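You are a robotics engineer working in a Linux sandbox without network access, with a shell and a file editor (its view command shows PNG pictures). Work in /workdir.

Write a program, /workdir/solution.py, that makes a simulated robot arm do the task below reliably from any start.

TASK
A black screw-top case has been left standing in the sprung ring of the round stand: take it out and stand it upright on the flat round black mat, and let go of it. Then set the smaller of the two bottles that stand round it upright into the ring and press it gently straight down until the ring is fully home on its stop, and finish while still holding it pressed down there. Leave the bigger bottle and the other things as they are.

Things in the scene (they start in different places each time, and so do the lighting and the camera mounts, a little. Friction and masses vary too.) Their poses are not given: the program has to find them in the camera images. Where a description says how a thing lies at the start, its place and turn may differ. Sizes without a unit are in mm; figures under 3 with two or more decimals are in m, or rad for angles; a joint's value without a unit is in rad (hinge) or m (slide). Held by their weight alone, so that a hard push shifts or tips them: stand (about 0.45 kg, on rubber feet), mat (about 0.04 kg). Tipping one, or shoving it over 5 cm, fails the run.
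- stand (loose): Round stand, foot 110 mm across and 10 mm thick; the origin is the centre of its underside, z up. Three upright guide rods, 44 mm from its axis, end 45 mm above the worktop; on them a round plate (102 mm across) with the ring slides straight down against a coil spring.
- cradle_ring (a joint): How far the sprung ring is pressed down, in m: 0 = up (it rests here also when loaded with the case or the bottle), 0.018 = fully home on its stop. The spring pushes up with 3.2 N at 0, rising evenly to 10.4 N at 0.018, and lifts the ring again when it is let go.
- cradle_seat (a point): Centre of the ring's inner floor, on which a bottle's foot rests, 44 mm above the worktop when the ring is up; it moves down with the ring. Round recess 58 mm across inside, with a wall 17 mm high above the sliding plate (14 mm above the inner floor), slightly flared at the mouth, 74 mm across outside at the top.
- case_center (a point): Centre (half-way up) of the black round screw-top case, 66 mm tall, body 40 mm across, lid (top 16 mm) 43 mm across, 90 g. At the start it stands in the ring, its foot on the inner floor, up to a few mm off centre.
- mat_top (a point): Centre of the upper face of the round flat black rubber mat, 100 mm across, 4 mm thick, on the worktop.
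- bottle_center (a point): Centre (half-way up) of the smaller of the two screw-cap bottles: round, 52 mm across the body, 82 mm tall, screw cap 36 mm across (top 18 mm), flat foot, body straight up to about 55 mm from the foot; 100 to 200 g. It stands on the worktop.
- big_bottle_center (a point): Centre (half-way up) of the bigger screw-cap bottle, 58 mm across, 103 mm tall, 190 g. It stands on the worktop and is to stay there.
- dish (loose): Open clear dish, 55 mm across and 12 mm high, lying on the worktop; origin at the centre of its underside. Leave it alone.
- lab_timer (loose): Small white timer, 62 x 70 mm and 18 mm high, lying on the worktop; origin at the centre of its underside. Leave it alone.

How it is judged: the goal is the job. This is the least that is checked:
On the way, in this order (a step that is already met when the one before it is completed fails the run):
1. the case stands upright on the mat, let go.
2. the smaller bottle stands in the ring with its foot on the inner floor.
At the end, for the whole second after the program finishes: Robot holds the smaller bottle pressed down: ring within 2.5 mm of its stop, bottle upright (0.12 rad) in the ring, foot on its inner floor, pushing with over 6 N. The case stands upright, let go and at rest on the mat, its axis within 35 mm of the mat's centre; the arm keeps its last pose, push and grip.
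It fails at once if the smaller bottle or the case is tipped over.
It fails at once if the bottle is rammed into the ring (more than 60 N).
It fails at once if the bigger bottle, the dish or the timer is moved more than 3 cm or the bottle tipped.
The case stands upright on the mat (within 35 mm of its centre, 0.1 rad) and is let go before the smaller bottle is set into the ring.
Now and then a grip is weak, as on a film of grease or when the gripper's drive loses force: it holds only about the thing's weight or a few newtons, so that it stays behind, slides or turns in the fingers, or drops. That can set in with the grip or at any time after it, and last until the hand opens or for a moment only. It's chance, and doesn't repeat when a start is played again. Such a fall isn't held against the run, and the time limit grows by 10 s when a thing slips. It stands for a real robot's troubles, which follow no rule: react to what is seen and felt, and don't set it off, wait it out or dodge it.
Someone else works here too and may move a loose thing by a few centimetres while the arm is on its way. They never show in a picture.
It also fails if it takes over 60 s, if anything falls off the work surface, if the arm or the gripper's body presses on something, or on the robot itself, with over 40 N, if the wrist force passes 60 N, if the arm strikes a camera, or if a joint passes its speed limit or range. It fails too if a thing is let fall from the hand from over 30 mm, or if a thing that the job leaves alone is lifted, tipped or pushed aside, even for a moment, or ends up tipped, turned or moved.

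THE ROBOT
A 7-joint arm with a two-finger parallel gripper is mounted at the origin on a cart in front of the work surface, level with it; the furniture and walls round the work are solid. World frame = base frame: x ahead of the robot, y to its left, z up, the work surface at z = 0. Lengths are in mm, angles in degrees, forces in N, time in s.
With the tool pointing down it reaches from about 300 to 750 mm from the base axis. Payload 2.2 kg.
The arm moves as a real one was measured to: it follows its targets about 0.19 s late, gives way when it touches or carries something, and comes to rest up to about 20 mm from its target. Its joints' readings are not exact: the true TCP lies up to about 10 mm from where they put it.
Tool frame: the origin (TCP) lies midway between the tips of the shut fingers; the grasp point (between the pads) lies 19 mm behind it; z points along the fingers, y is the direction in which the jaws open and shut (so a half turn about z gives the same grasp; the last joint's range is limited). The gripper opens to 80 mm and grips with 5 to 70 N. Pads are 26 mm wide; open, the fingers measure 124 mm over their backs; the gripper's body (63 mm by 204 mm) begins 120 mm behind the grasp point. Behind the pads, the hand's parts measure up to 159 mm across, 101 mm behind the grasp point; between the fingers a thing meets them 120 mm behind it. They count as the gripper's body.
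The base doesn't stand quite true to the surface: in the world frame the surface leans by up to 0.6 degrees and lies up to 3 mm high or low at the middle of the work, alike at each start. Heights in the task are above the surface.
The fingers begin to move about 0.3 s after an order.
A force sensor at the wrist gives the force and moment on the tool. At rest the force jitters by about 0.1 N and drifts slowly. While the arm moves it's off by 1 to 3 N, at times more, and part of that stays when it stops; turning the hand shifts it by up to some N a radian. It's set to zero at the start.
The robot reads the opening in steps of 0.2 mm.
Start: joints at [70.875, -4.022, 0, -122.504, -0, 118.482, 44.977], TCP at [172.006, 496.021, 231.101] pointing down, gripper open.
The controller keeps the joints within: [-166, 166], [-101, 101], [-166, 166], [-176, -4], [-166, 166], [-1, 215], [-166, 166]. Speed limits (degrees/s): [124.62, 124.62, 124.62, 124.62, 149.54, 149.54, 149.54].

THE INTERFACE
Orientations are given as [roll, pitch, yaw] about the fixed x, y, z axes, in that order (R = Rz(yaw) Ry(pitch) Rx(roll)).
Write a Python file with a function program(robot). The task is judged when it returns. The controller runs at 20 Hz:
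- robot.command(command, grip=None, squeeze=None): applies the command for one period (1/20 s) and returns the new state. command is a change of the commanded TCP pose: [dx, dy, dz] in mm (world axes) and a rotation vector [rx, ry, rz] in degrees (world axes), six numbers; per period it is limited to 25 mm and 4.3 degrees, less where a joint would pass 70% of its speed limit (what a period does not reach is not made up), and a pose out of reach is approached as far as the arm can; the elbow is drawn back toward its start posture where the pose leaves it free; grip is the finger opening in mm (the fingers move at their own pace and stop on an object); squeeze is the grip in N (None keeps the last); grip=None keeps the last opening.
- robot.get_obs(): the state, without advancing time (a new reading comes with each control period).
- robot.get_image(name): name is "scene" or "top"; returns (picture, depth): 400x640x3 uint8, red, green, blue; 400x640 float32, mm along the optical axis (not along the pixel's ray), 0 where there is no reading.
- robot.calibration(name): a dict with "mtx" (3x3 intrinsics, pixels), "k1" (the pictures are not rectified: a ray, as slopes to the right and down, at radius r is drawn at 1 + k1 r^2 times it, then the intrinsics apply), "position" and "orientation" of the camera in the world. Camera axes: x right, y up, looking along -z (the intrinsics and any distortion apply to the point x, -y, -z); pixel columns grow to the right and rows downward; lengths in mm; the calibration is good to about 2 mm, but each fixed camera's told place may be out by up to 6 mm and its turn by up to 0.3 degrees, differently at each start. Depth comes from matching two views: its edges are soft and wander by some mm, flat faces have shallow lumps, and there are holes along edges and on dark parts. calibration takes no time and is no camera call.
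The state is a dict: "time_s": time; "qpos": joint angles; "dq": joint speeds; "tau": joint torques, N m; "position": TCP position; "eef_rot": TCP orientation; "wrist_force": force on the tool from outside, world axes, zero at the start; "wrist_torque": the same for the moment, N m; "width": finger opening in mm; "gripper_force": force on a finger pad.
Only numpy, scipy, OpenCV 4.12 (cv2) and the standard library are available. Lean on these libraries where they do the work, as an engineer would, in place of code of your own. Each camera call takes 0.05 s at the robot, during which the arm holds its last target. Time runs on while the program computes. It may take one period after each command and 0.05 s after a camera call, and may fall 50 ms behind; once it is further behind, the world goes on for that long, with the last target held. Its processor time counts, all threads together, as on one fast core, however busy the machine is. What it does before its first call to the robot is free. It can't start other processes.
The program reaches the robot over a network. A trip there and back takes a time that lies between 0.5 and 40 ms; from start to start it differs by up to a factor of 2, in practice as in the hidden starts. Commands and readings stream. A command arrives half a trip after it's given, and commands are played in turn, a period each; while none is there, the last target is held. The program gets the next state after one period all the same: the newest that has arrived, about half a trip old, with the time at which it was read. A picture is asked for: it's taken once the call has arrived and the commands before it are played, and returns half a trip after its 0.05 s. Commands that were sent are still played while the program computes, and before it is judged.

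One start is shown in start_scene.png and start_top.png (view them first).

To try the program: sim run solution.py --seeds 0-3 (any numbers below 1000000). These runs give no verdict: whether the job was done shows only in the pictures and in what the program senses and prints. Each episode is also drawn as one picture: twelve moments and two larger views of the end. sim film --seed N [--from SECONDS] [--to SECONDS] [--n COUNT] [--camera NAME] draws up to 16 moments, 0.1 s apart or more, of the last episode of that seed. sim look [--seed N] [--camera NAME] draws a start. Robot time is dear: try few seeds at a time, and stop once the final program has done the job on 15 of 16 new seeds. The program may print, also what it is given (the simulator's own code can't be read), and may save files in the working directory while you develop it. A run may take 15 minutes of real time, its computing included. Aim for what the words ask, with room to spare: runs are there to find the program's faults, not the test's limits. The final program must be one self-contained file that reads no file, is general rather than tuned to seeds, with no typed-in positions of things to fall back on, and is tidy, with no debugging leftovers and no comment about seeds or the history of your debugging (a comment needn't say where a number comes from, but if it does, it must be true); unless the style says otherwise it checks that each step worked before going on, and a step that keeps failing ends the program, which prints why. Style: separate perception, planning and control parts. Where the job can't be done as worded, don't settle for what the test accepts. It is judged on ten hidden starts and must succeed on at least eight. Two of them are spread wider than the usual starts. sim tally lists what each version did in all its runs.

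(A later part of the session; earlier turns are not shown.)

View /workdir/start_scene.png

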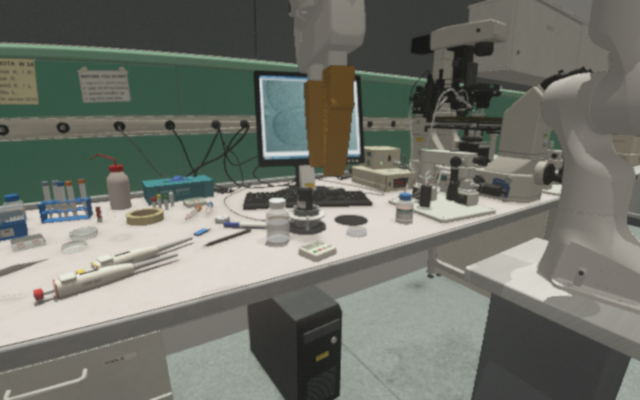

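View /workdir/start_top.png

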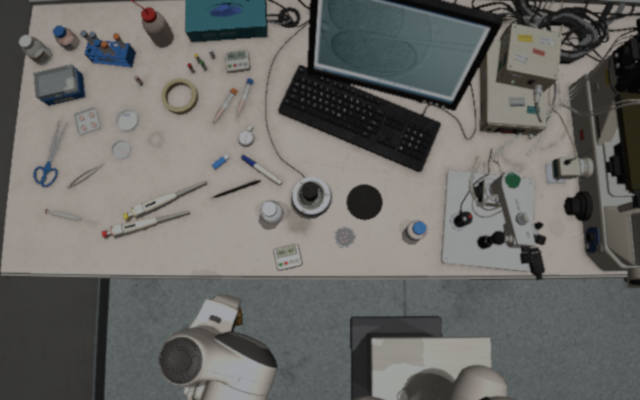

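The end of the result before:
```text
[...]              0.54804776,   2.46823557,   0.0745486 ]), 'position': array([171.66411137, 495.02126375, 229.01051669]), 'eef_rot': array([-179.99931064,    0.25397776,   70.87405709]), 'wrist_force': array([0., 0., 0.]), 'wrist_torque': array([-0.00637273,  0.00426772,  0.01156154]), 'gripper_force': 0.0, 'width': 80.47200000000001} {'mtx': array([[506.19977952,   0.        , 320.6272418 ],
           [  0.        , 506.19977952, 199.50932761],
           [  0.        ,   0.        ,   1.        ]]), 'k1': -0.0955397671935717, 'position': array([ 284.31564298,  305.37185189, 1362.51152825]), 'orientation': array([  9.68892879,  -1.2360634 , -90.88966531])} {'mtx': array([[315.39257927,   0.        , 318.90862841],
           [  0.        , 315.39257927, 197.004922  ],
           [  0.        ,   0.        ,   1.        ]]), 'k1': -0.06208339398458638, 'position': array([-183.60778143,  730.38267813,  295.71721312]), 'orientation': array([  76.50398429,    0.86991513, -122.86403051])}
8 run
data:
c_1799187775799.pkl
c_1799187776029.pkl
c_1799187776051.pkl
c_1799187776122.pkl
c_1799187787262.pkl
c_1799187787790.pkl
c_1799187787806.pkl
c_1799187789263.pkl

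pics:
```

```bash
cd /workdir; cat > v.py <<'E'
import pickle,glob,cv2,numpy as np
D=[pickle.load(open(f,'rb')) for f in sorted(glob.glob('data/c_*'))]
ims=[cv2.resize(d['top'][0][0][110:300,200:480],None,fx=2.5,fy=2.5,interpolation=cv2.INTER_CUBIC) for d in D]
cv2.imwrite('a.png',np.vstack([np.hstack(ims[i:i+2]) for i in range(0,8,2)])[...,::-1])
ims=[cv2.resize(d['scene'][0][0][150:290,220:460],None,fx=3,fy=3,interpolation=cv2.INTER_CUBIC) for d in D]
cv2.imwrite('b.png',np.vstack([np.hstack(ims[i:i+2]) for i in range(0,8,2)])[...,::-1])
for d in D: print(d['top_cal']['position'])
E
python3 v.py; python3 -c "import matplotlib"
```

View /workdir/a.png

View /workdir/b.png

```text
[ 283.00076418  296.43561041 1365.76335284]
[ 283.23155339  307.11156146 1370.28150802]
[ 284.5600702   288.40758409 1389.52083371]
[ 269.31770681  288.81712718 1394.62906557]
[ 285.18552475  294.65342013 1362.3518645 ]
[ 267.43287943  276.01379689 1393.22545125]
[ 259.65147859  294.74025388 1392.40036494]
[ 284.31564298  305.37185189 1362.51152825]
Traceback (most recent call last):
  File "<string>", line 1, in <module>
    import matplotlib
ModuleNotFoundError: No module named 'matplotlib'
```

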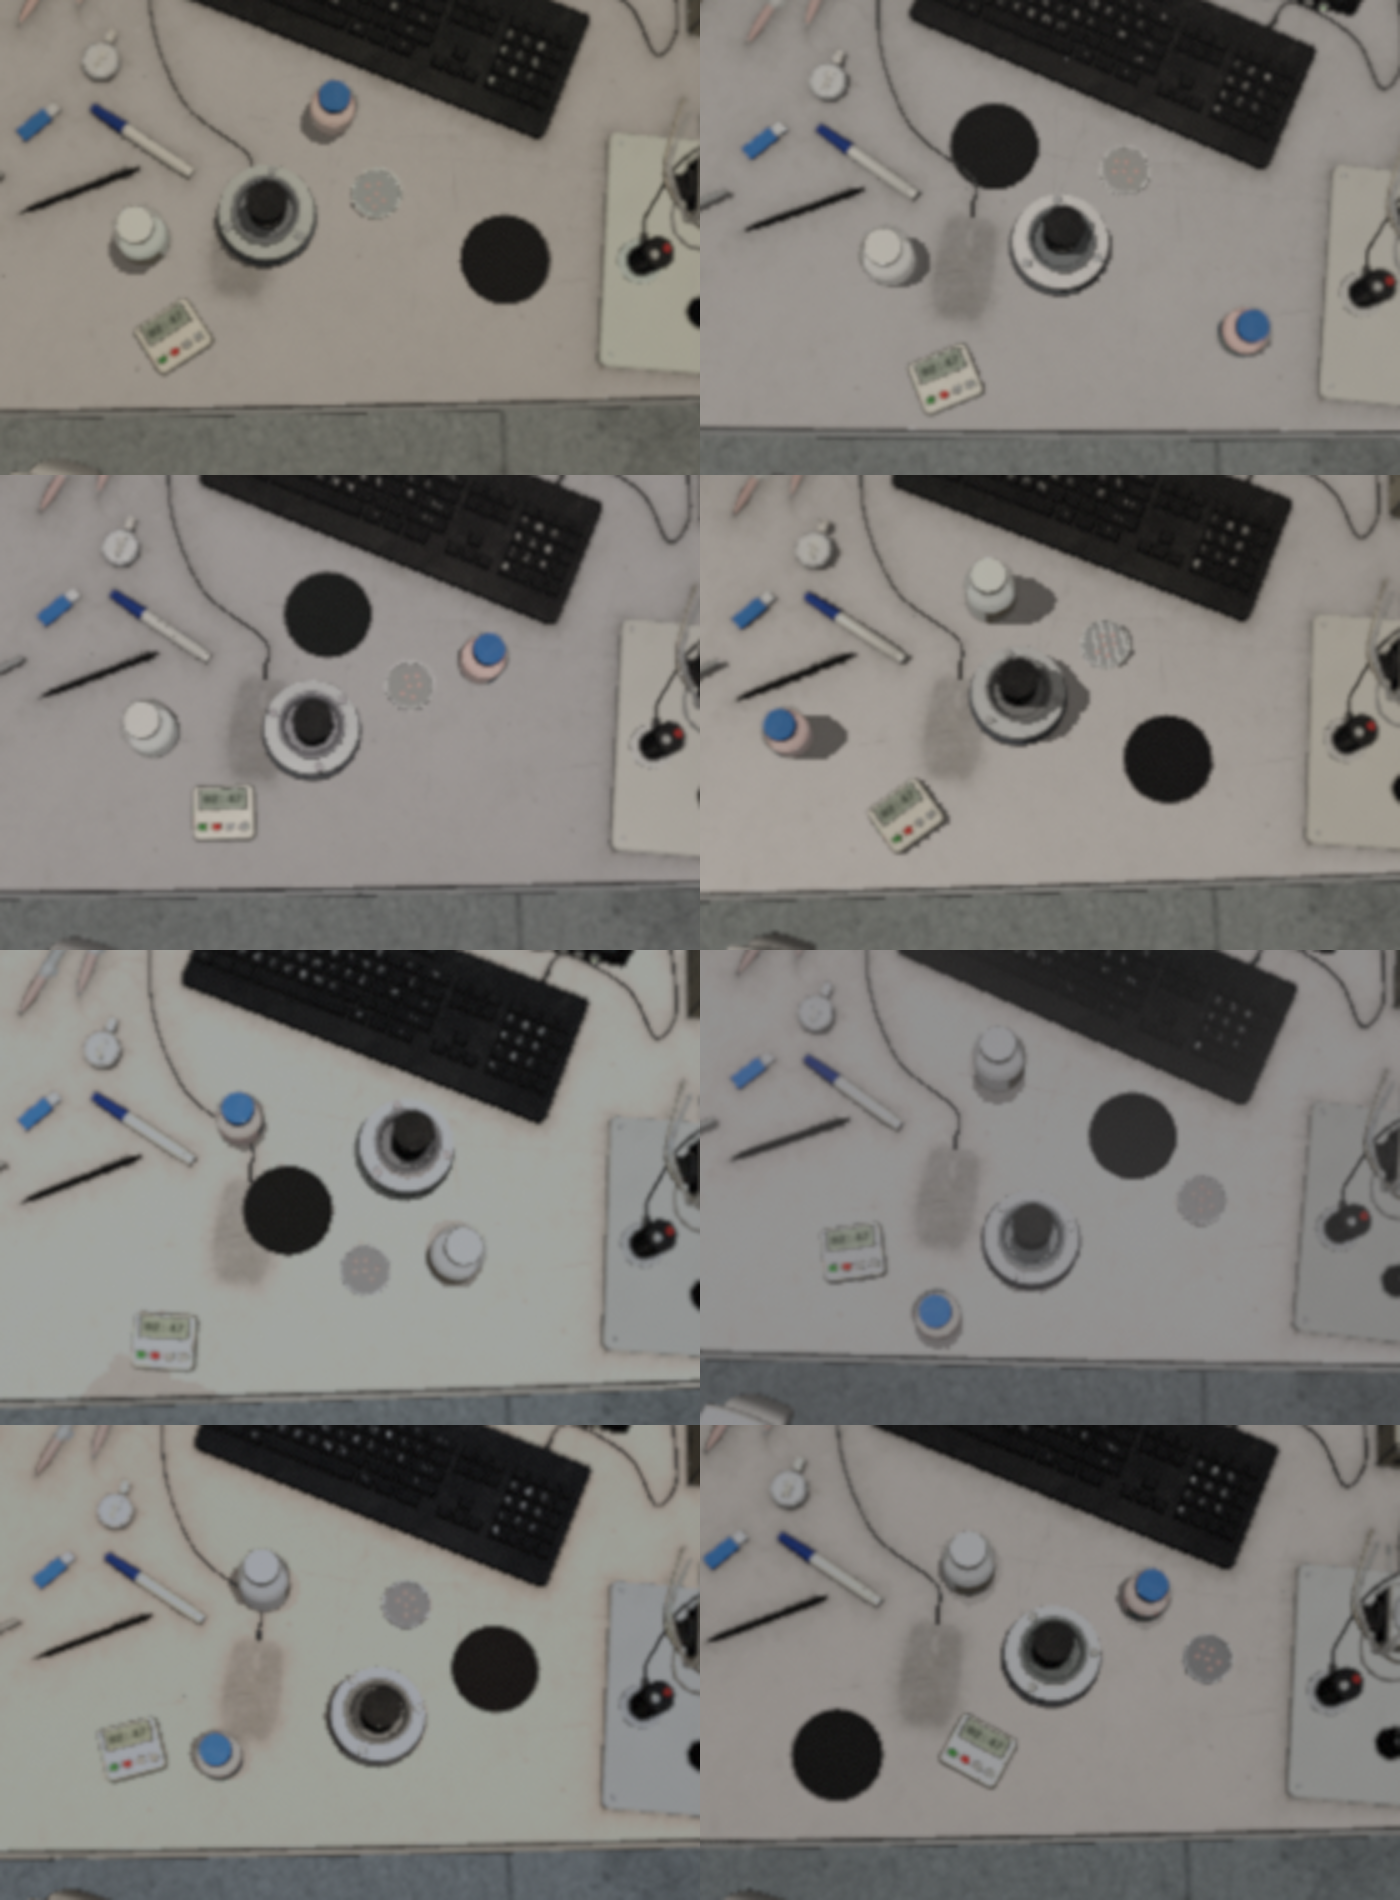

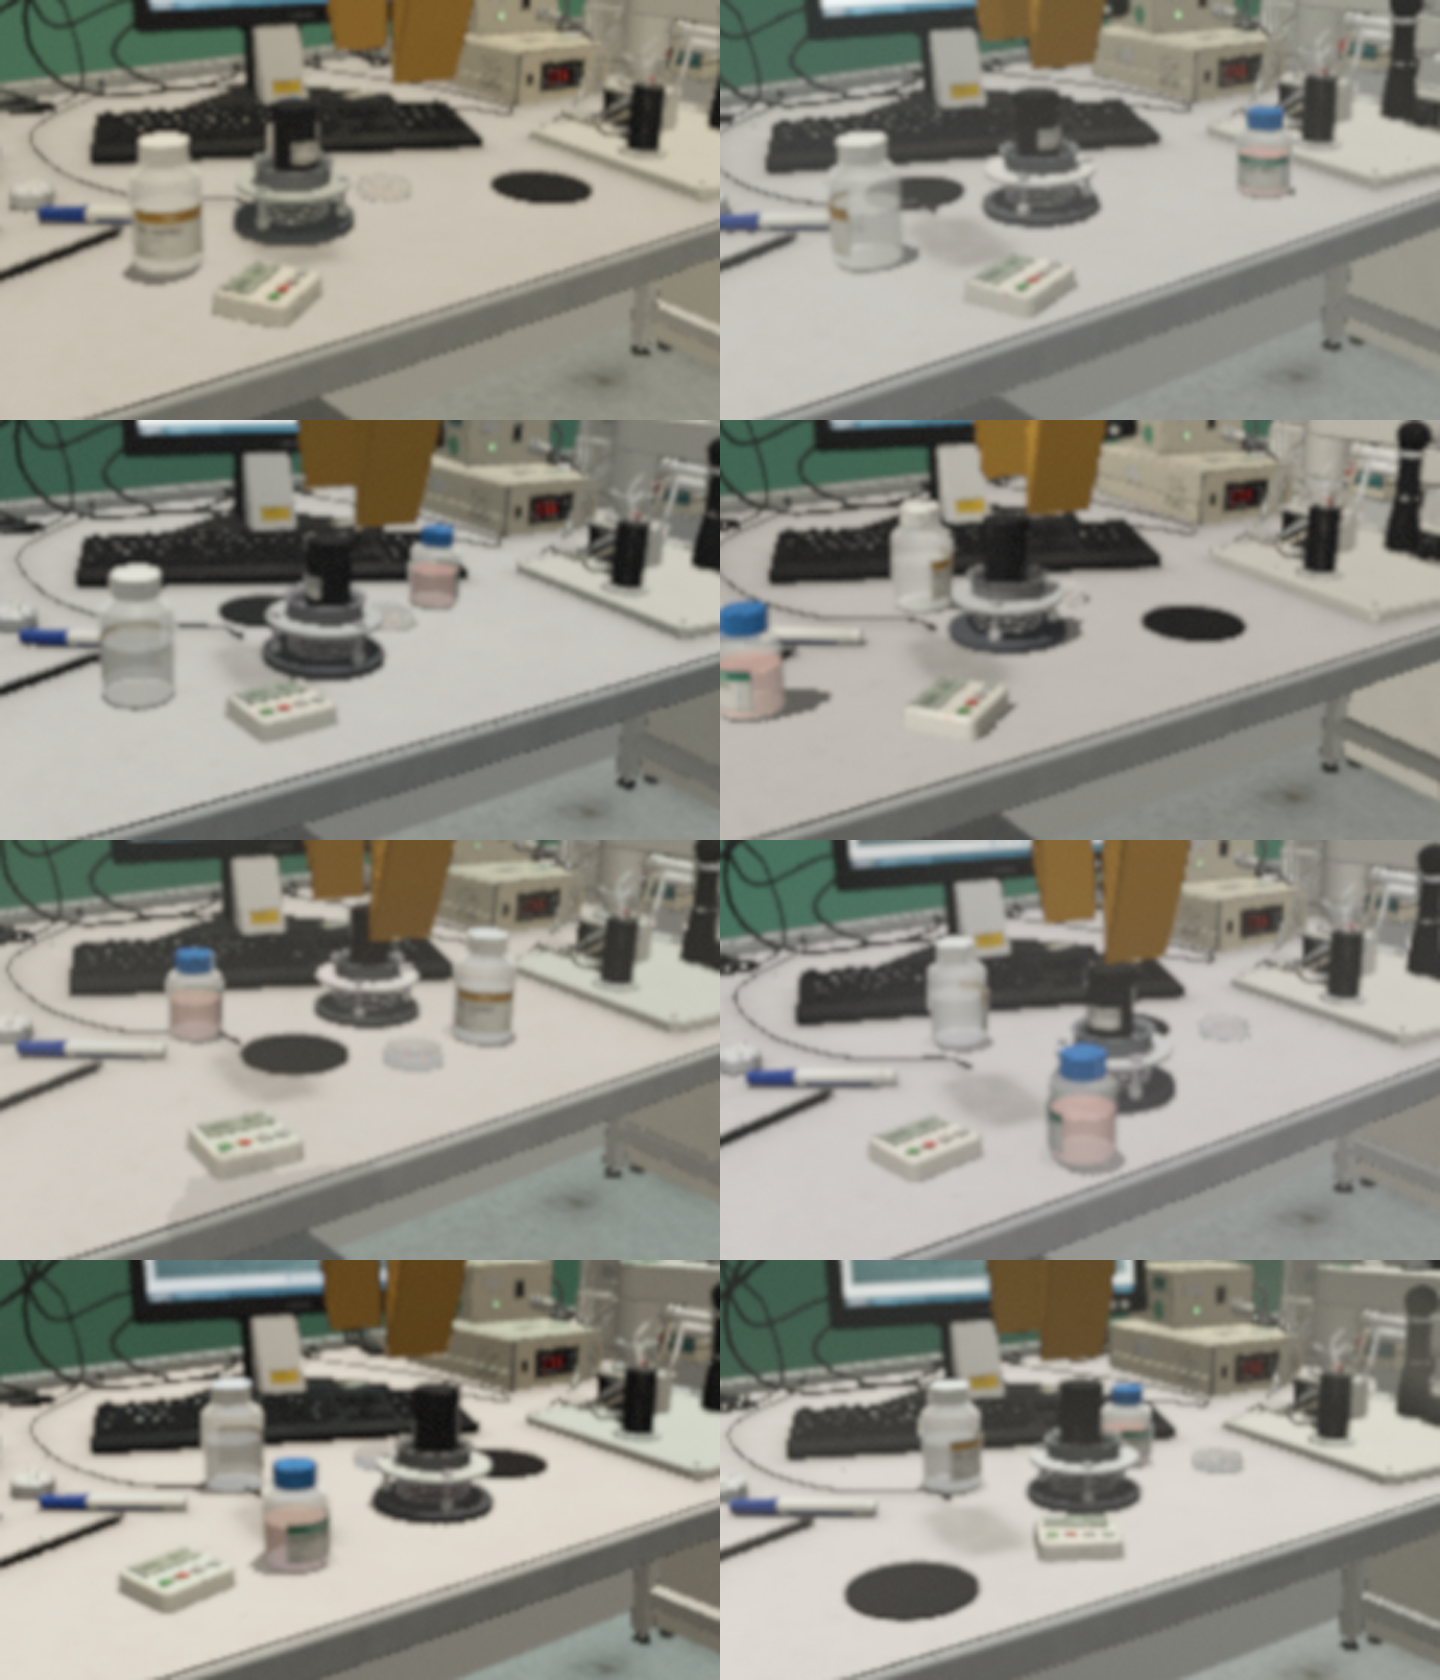

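```bash
cd /workdir; cat > geo.py <<'E'
import pickle,glob,cv2,numpy as np
from scipy.spatial.transform import Rotation as Rot
class Cam:
    def __init__(s,c):
        s.K=c['mtx'];s.k1=c['k1'];s.p=c['position'];s.R=Rot.from_euler('xyz',c['orientation'],degrees=True).as_matrix()@np.diag([1,-1,-1.])
        u,v=np.meshgrid(np.arange(640.),np.arange(400.))
        xd=np.stack([(u-s.K[0,2])/s.K[0,0],(v-s.K[1,2])/s.K[1,1]],-1);x=xd.copy()
        for i in range(20): x=xd/(1+s.k1*(x**2).sum(-1,keepdims=True))
        s.rays=np.concatenate([x,np.ones((400,640,1))],-1)@s.R.T
    def cloud(s,d): return s.p+s.rays*d[...,None]
    def proj(s,P):
        q=(P-s.p)@s.R;x=q[...,:2]/q[...,2:];x=x*(1+s.k1*(x**2).sum(-1,keepdims=True))
        return x*s.K[0,0]+s.K[:2,2]
E
cat > v.py <<'E'
from geo import *
D=[pickle.load(open(f,'rb')) for f in sorted(glob.glob('data/c_*'))]
def hm(d,n,k=0):
    c=Cam(d[n+'_cal']);dep=d[n][k][1];z=c.cloud(dep)[...,2]
    im=cv2.applyColorMap(np.clip((z+15)*255/135,0,255).astype('u1'),cv2.COLORMAP_TURBO);im[dep==0]=0;return im
ims=[cv2.resize(hm(d,'top',k)[110:300,200:480],None,fx=2.5,fy=2.5,interpolation=0) for d in D[:3] for k in (0,1)]
cv2.imwrite('a.png',np.vstack([np.hstack(ims[i:i+2]) for i in range(0,6,2)]))
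ims=[cv2.resize(hm(d,'scene',k)[150:290,220:460],None,fx=3,fy=3,interpolation=0) for d in D[:3] for k in (0,1)]
cv2.imwrite('b.png',np.vstack([np.hstack(ims[i:i+2]) for i in range(0,6,2)]))
for d in D:
  for n in('top','scene'):
    c=Cam(d[n+'_cal']);P=c.cloud(d[n][0][1]).reshape(-1,3)
    P=P[(P[:,0]>360)&(P[:,0]<750)&(P[:,1]>0)&(P[:,1]<650)&(abs(P[:,2])<20)]
    A=np.c_[P[:,:2]-[520,280],np.ones(len(P))];m=np.ones(len(P),bool)
    for t in (8,5,4,4): w=np.linalg.lstsq(A[m],P[m,2],rcond=None)[0];r=P[:,2]-A@w;m=abs(r)<t
    print(n,np.degrees(w[:2]).round(2),w[2].round(1),r[m].std().round(2),end=' | ')
  print()
c=Cam(D[0]['top_cal']);P=c.cloud(D[0]['top'][0][1])
for u,v in[(200,110),(480,110),(200,268),(440,265)]:print(P[v,u])
cv2.imwrite('c.png',cv2.resize(hm(D[0],'top'),None,fx=2,fy=2,interpolation=0))
E
python3 v.py
```

View /workdir/a.png

View /workdir/b.png

View /workdir/c.png

```text
top [-0.01  0.36] 1.5 2.09 | scene [0.1  0.22] -0.7 1.4 | 
top [-0.04  0.16] 2.6 2.09 | scene [-0.12  0.24] 3.8 1.35 | 
top [-0.17  0.04] 10.6 2.1 | scene [ 0.35 -0.2 ] 7.2 1.35 | 
top [0.1  0.26] 5.2 2.1 | scene [0.22 0.21] -1.3 1.44 | 
top [-0.09  0.14] -2.7 2.11 | scene [-0. -0.] 6.4 1.46 | 
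top [ 0.08 -0.05] 6.4 2.1 | scene [0.25 0.03] 7.4 1.37 | 
top [0.11 0.02] -3.0 2.11 | scene [ 0.01 -0.14] 5.3 1.38 | 
top [0.05 0.22] 4.1 2.09 | scene [0.02 0.14] 0.6 1.43 | 
[ 7.68731647e+02  6.29286390e+02 -4.96542292e-01]
[ 734.55726791 -147.97939603   58.04326471]
[323.86487789 619.3086983    3.38470834]
[319.82842975 -27.74862217  -4.5821078 ]
```

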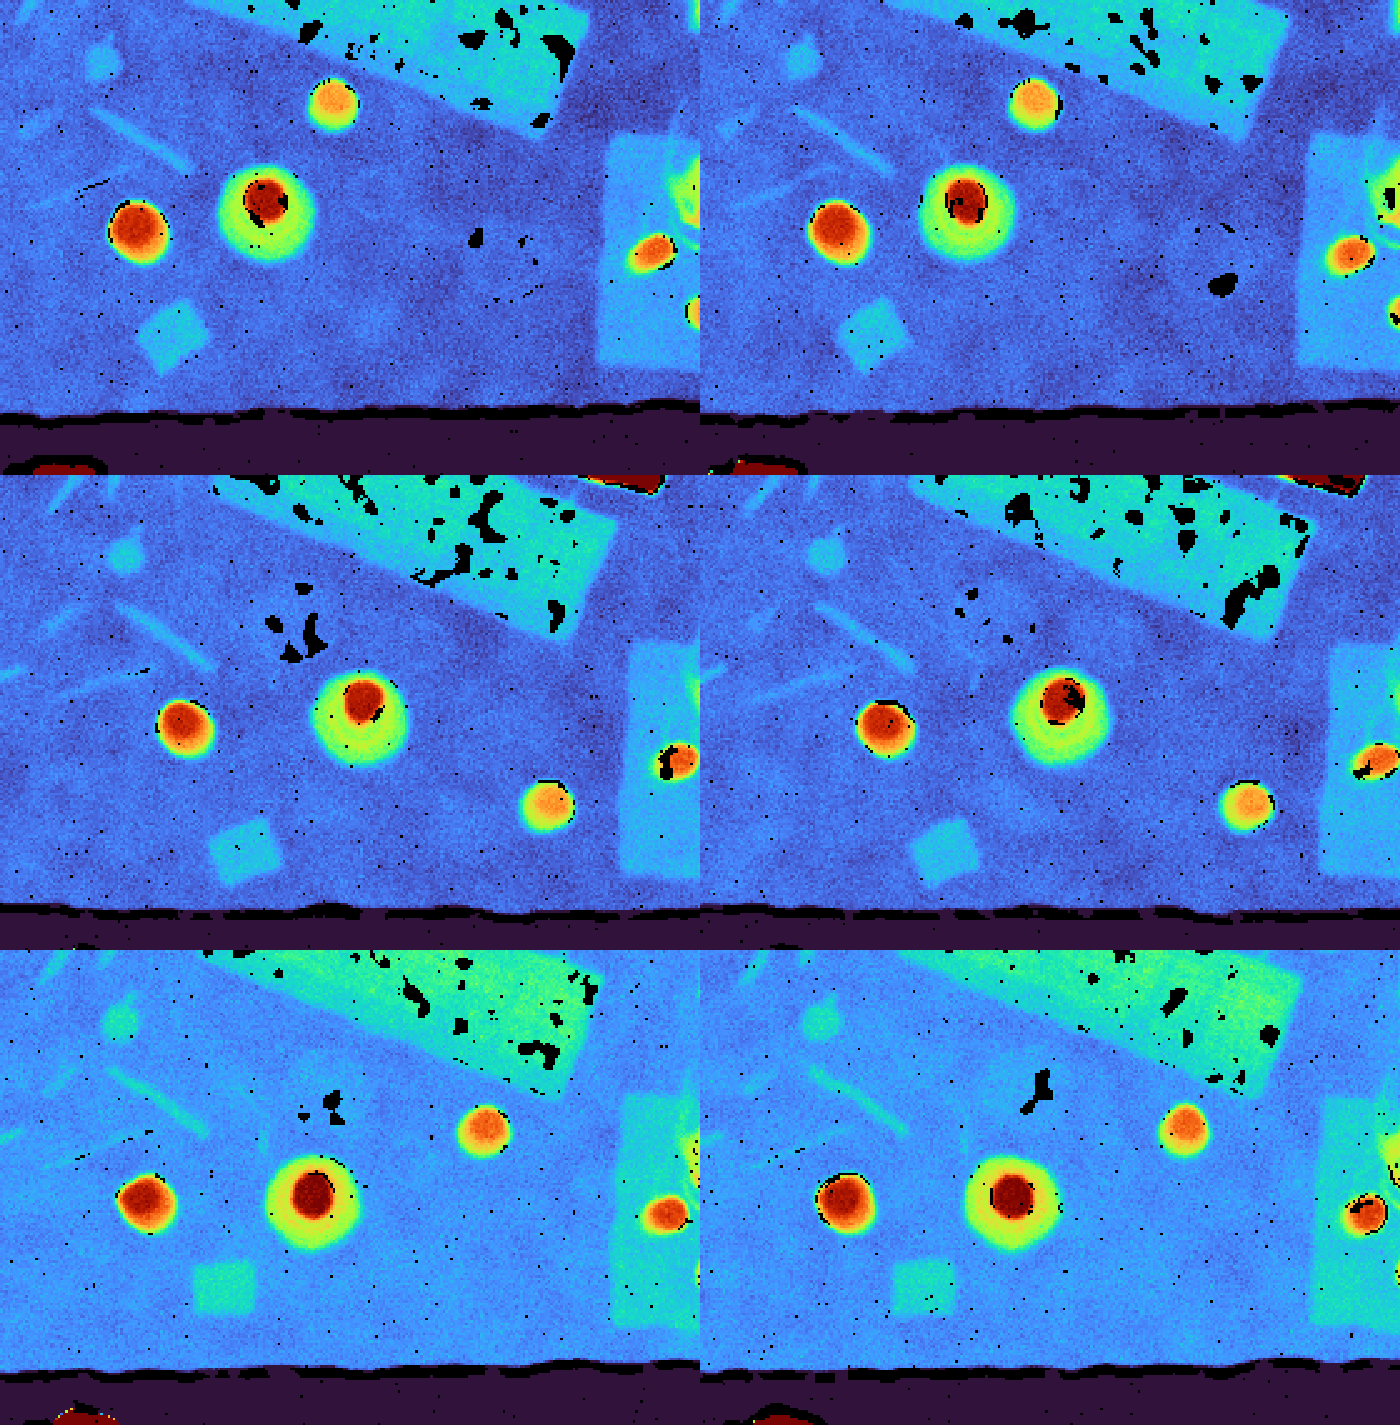

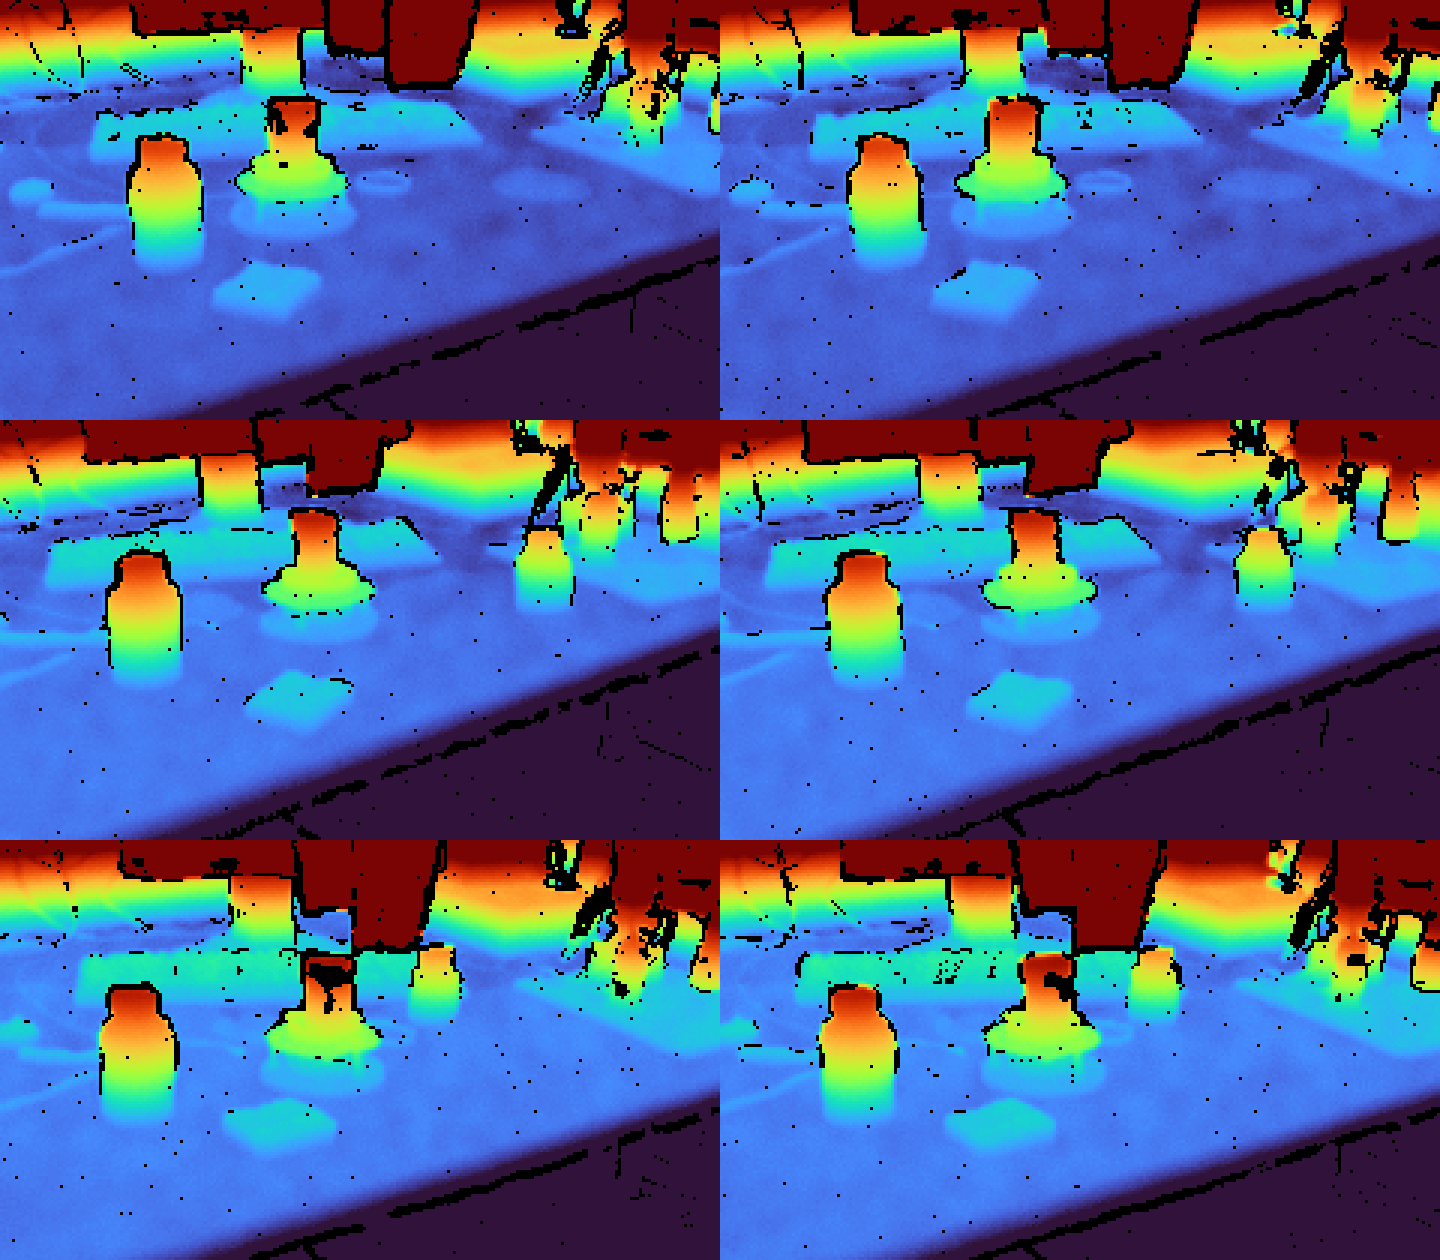

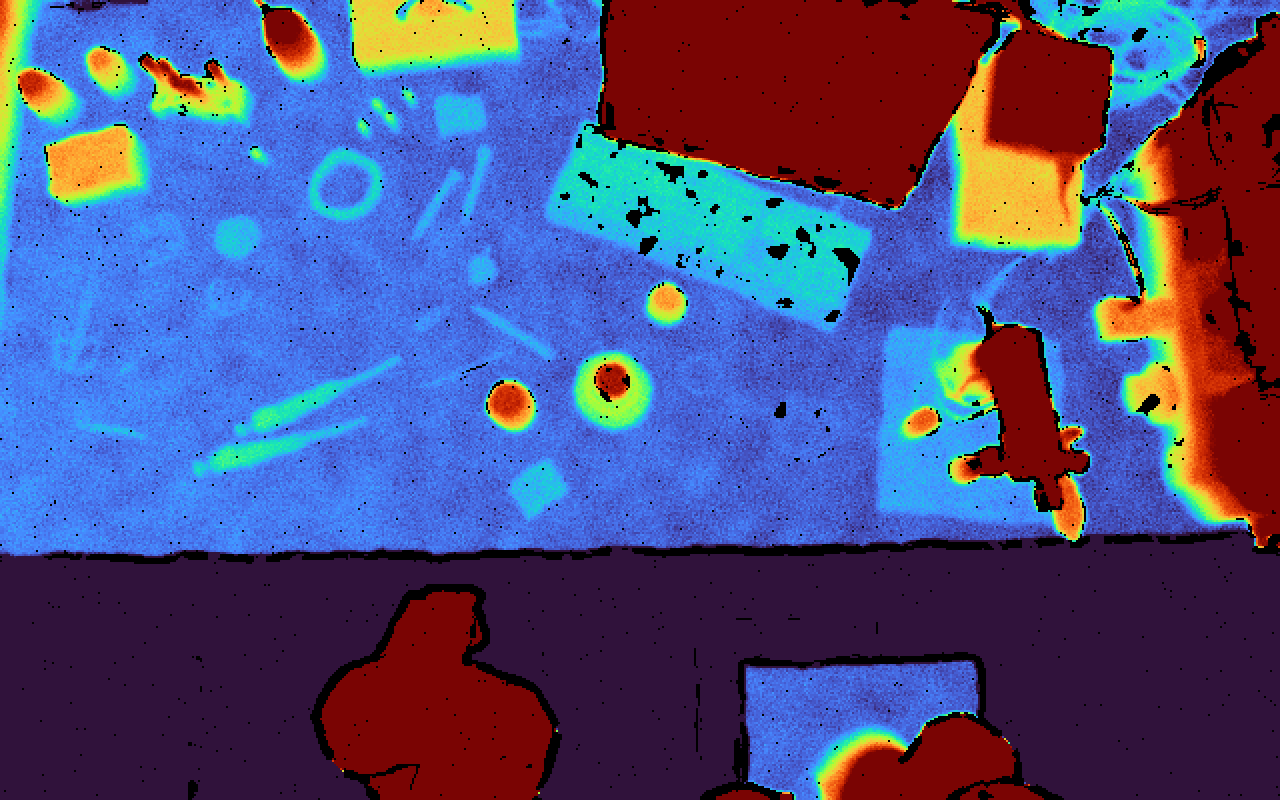

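```bash
cd /workdir; cat > ex1.py <<'E'
import numpy as np, pickle, time
from scipy.spatial.transform import Rotation as Rot
def program(robot):
    d={n+'_cal':robot.calibration(n) for n in('top','scene')};d['log']=[];d['shots']=[]
    S={'p':np.array([172.006,496.021,231.101]),'yaw':70.875}
    def step(dp=(0,0,0),dy=0,**k):
        o=robot.command([*dp,0,0,dy],**k);S['p']=S['p']+dp;S['yaw']+=dy;d['log'].append((S['p'].copy(),S['yaw'],o));return o
    def go(p,yaw,T,w=15):
        p0,y0=S['p'].copy(),S['yaw'];n=int(T*20)
        for i in range(1,n+1):
            s=i/n;s=s**3*(10-15*s+6*s*s)
            step(p0+(np.array(p)-p0)*s-S['p'],y0+(yaw-y0)*s-S['yaw'])
        for i in range(w):o=step()
        print(round(o['time_s'],2),p,(o['position']-p).round(1),o['eef_rot'].round(2),o['wrist_force'].round(2),o['qpos'].round(0))
    def shot():
        d['shots'].append(dict(obs=robot.get_obs(),top=[robot.get_image('top')],scene=[robot.get_image('scene') for i in range(3)]))
    shot()
    go([172,496,260],55,1);shot()
    go([172,496,260],-35,1.8);shot()
    for i in range(25):step(grip=40,squeeze=40)
    shot()
    for i in range(25):step(grip=80)
    go([500,230,220],-35,2);shot()
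    go([500,230,140],-35,1);shot()
    for dx in (2,4,6,8,6,4,2,0):go([500+dx,230,140],-35,.1,10)
    for dx in (2,4,6,8,6,4,2,0):go([500,230+dx,140],-35,.1,10)
    for dx in (2,4,6,8,6,4,2,0):go([500,230,140+dx],-35,.1,10)
    go([400,30,140],-50,1.5);shot()
    go([620,100,140],-35,1.5);shot()
    go([620,330,140],-25,1.5);shot()
    go([480,520,140],-20,1.5);shot()
    go([380,330,140],-35,1.5);shot()
    pickle.dump(d,open('data/ex1.pkl','wb'))
E
sim run ex1.py --seeds 0; cat > v.py <<'E'
from geo import *
d=pickle.load(open('data/ex1.pkl','rb'))
S=d['shots']
cv2.imwrite('a.png',np.hstack([cv2.resize(s['scene'][0][0][0:200,250:400],None,fx=3,fy=3,interpolation=2) for s in S[:4]])[...,::-1])
cv2.imwrite('b.png',np.vstack([np.hstack([cv2.resize(s['scene'][0][0][110:280,170:490],None,fx=2,fy=2),cv2.resize(s['top'][0][0][110:280,170:490],None,fx=2,fy=2)]) for s in S[5:]])[...,::-1])
np.set_printoptions(suppress=True,linewidth=200)
for p,y,o in d['log'][84:250:2]:print(round(o['time_s'],2),p.round(1),(o['position']-p).round(1),o['eef_rot'].round(1),o['wrist_force'].round(1),o['width'],o['gripper_force'])
E
python3 v.py
```

View /workdir/a.png

View /workdir/b.png

```text
seed 0: stopped at 40.63 s: the program stopped with an error, or used up its computing time (40.63 s)
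  peaks (forces smoothed over 0.04 s; joint_speed as a share of its limit): {'wrist_N': 1.27, 'joint_speed': 0.57}
  printed:
    Traceback (most recent call last):
      File "/workdir/ex1.py", line 33, in program
        pickle.dump(d,open('data/ex1.pkl','wb'))
        ~~~~~~~~~~~^^^^^^^^^^^^^^^^^^^^^^^^^^^^^
    OSError: [Errno 27] File too large
    2.07 [172, 496, 260] [ 1.2  2.1 -8.5] [-179.94   -0.23   55.66] [ 0.78 -0.19 -0.27] [  71.   -5.   -0. -120.   -0.  116.   60.]
    4.95 [172, 496, 260] [ 2.7  0.8 -8.7] [-1.7987e+02 -1.1000e-01 -3.2450e+01] [ 1.95 -3.47 -0.15] [  69.   -5.    2. -120.    0.  116.  148.]
    10.87 [500, 230, 220] [-6.1 -7.  -4.2] [178.68  -0.33 -33.55] [ 1.89 -3.66  0.02] [  40.    0.  -16. -119.   -1.  119.  104.]
    12.95 [500, 230, 140] [-2.9 -5.4 -4. ] [ 1.7833e+02 -1.2000e-01 -3.3580e+01] [ 1.79 -3.63  0.12] [  33.    7.   -9. -124.    0.  129.  103.]
    13.88 [502, 230, 140] [-4.5 -5.5 -4.1] [178.45   0.   -33.66] [ 1.97 -3.73 -0.1 ] [  32.    7.   -7. -124.    0.  129.  103.]
    14.48 [504, 230, 140] [-6.2 -5.6 -4.2] [ 1.7857e+02  1.0000e-01 -3.3740e+01] [ 1.81 -3.6   0.14] [  30.    7.   -6. -124.    0.  129.  103.]
    15.08 [506, 230, 140] [-7.2 -5.6 -3.6] [ 1.7871e+02  1.5000e-01 -3.3780e+01] [ 1.72 -3.45  0.04] [  29.    7.   -5. -124.    0.  129.  103.]
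    15.68 [508, 230, 140] [-7.8 -5.4 -2.6] [ 1.7888e+02  1.6000e-01 -3.3810e+01] [ 2.07 -3.72 -0.06] [  29.    7.   -4. -123.    0.  129.  103.]
    16.28 [506, 230, 140] [-6.4 -4.4 -2.7] [178.91   0.23 -33.71] [ 1.72 -3.59 -0.2 ] [  28.    7.   -4. -123.    0.  129.  103.]
    16.88 [504, 230, 140] [-4.8 -3.5 -2.7] [178.94   0.29 -33.63] [ 1.98 -3.69  0.01] [  27.    7.   -3. -123.    0.  129.  103.]
    17.48 [502, 230, 140] [-3.2 -2.7 -2.7] [178.97   0.33 -33.56] [ 1.86 -3.68 -0.2 ] [  27.    7.   -3. -123.    0.  129.  103.]
    18.08 [500, 230, 140] [-1.8 -1.9 -2.9] [178.96   0.38 -33.48] [ 1.98 -3.66 -0.21] [  27.    7.   -2. -123.    0.  129.  103.]
    18.68 [500, 232, 140] [-2.6 -2.3 -3. ] [178.98   0.42 -33.3 ] [ 1.88 -3.67  0.11] [  27.    7.   -2. -123.    0.  129.  103.]
    19.28 [500, 234, 140] [-3.3 -2.7 -3. ] [179.     0.44 -33.13] [ 1.82 -3.72  0.05] [  27.    7.   -2. -123.    0.  129.  103.]
    19.88 [500, 236, 140] [-3.9 -3.2 -3. ] [179.01   0.46 -32.97] [ 1.96 -3.58  0.18] [  27.    7.   -1. -123.    0.  129.  103.]
    20.48 [500, 238, 140] [-4.6 -3.8 -3. ] [179.02   0.48 -32.81] [ 2.01 -3.67 -0.01] [  27.    7.   -1. -123.    0.  129.  103.]
    21.08 [500, 236, 140] [-3.9 -3.3 -3. ] [179.02   0.48 -32.98] [ 1.87 -3.69 -0.02] [  26.    7.   -1. -123.    0.  129.  103.]
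    21.68 [500, 234, 140] [-3.2 -2.7 -3. ] [179.02   0.48 -33.15] [ 1.96 -3.43 -0.2 ] [  26.    7.   -1. -123.    0.  129.  103.]
    22.28 [500, 232, 140] [-2.6 -2.2 -3. ] [179.01   0.48 -33.32] [ 1.96 -3.5  -0.04] [  26.    7.   -1. -123.    0.  129.  103.]
    22.88 [500, 230, 140] [-1.9 -1.7 -3. ] [179.02   0.48 -33.49] [ 1.93 -3.47 -0.11] [  26.    7.   -1. -123.    0.  129.  103.]
    23.48 [500, 230, 142] [-1.9 -1.7 -5. ] [179.02   0.48 -33.49] [ 2.03 -3.5  -0.13] [  26.    7.   -1. -123.    0.  129.  103.]
    24.08 [500, 230, 144] [-1.9 -1.6 -7. ] [179.02   0.49 -33.48] [ 1.97 -3.61  0.07] [  26.    7.   -1. -123.    0.  129.  103.]
    24.68 [500, 230, 146] [-1.7 -1.5 -8.3] [179.09   0.45 -33.48] [ 1.9  -3.43 -0.  ] [  26.    7.   -1. -123.    0.  129.  103.]
    25.28 [500, 230, 148] [-1.1 -1.1 -8.4] [179.26   0.35 -33.47] [ 1.87 -3.71  0.02] [  26.    7.   -1. -123.    0.  129.  103.]
    25.88 [500, 230, 146] [-1.1 -1.2 -6.4] [179.26   0.36 -33.48] [ 1.92 -3.52 -0.11] [  26.    7.   -1. -123.    0.  129.  103.]
    26.48 [500, 230, 144] [-1.1 -1.1 -4.4] [179.27   0.36 -33.48] [ 1.89 -3.57 -0.04] [  26.    7.   -1. -123.    0.  129.  103.]
    27.08 [500, 230, 142] [-1.5 -1.4 -2.7] [179.23   0.39 -33.48] [ 1.8  -3.73 -0.08] [  26.    7.   -1. -124.    0.  129.  103.]
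    27.68 [500, 230, 140] [-2.7 -2.  -1.9] [179.09   0.47 -33.49] [ 1.96 -3.56 -0.08] [  26.    7.   -1. -124.    0.  129.  103.]
    29.93 [400, 30, 140] [-2.7  1.3 -4.2] [178.77   1.17 -48.96] [ 1.64 -3.96 -0.02] [  11.  -17.   -7. -151.   -3.  133.  100.]
    32.52 [620, 100, 140] [-1.3 -5.  -5. ] [179.5   -1.06 -33.65] [ 1.84 -3.52  0.07] [  11.   18.   -2. -108.   -1.  127.   88.]
    35.1 [620, 330, 140] [-3.5  0.2 -4.4] [-179.21    0.42  -22.82] [ 2.25 -3.2   0.29] [ 25.  31.   4. -88.  -1. 119.  97.]
    37.68 [480, 520, 140] [-2.3 -2.5 -4.3] [-179.43    0.5   -17.86] [ 2.07 -3.02  0.08] [ 43.  32.   5. -86.  -2. 119. 111.]
    40.27 [380, 330, 140] [ 0.2 -3.2 -5.1] [178.28  -0.3  -32.13] [ 2.12 -3.5   0.14] [  42.    0.   -1. -132.   -1.  131.  119.]
seed 0 drawn, picture: /workdir/pics/film_9_0.png
1 run
Traceback (most recent call last):
  File "/workdir/v.py", line 2, in <module>
    d=pickle.load(open('data/ex1.pkl','rb'))
_pickle.UnpicklingError: pickle data was truncated
```

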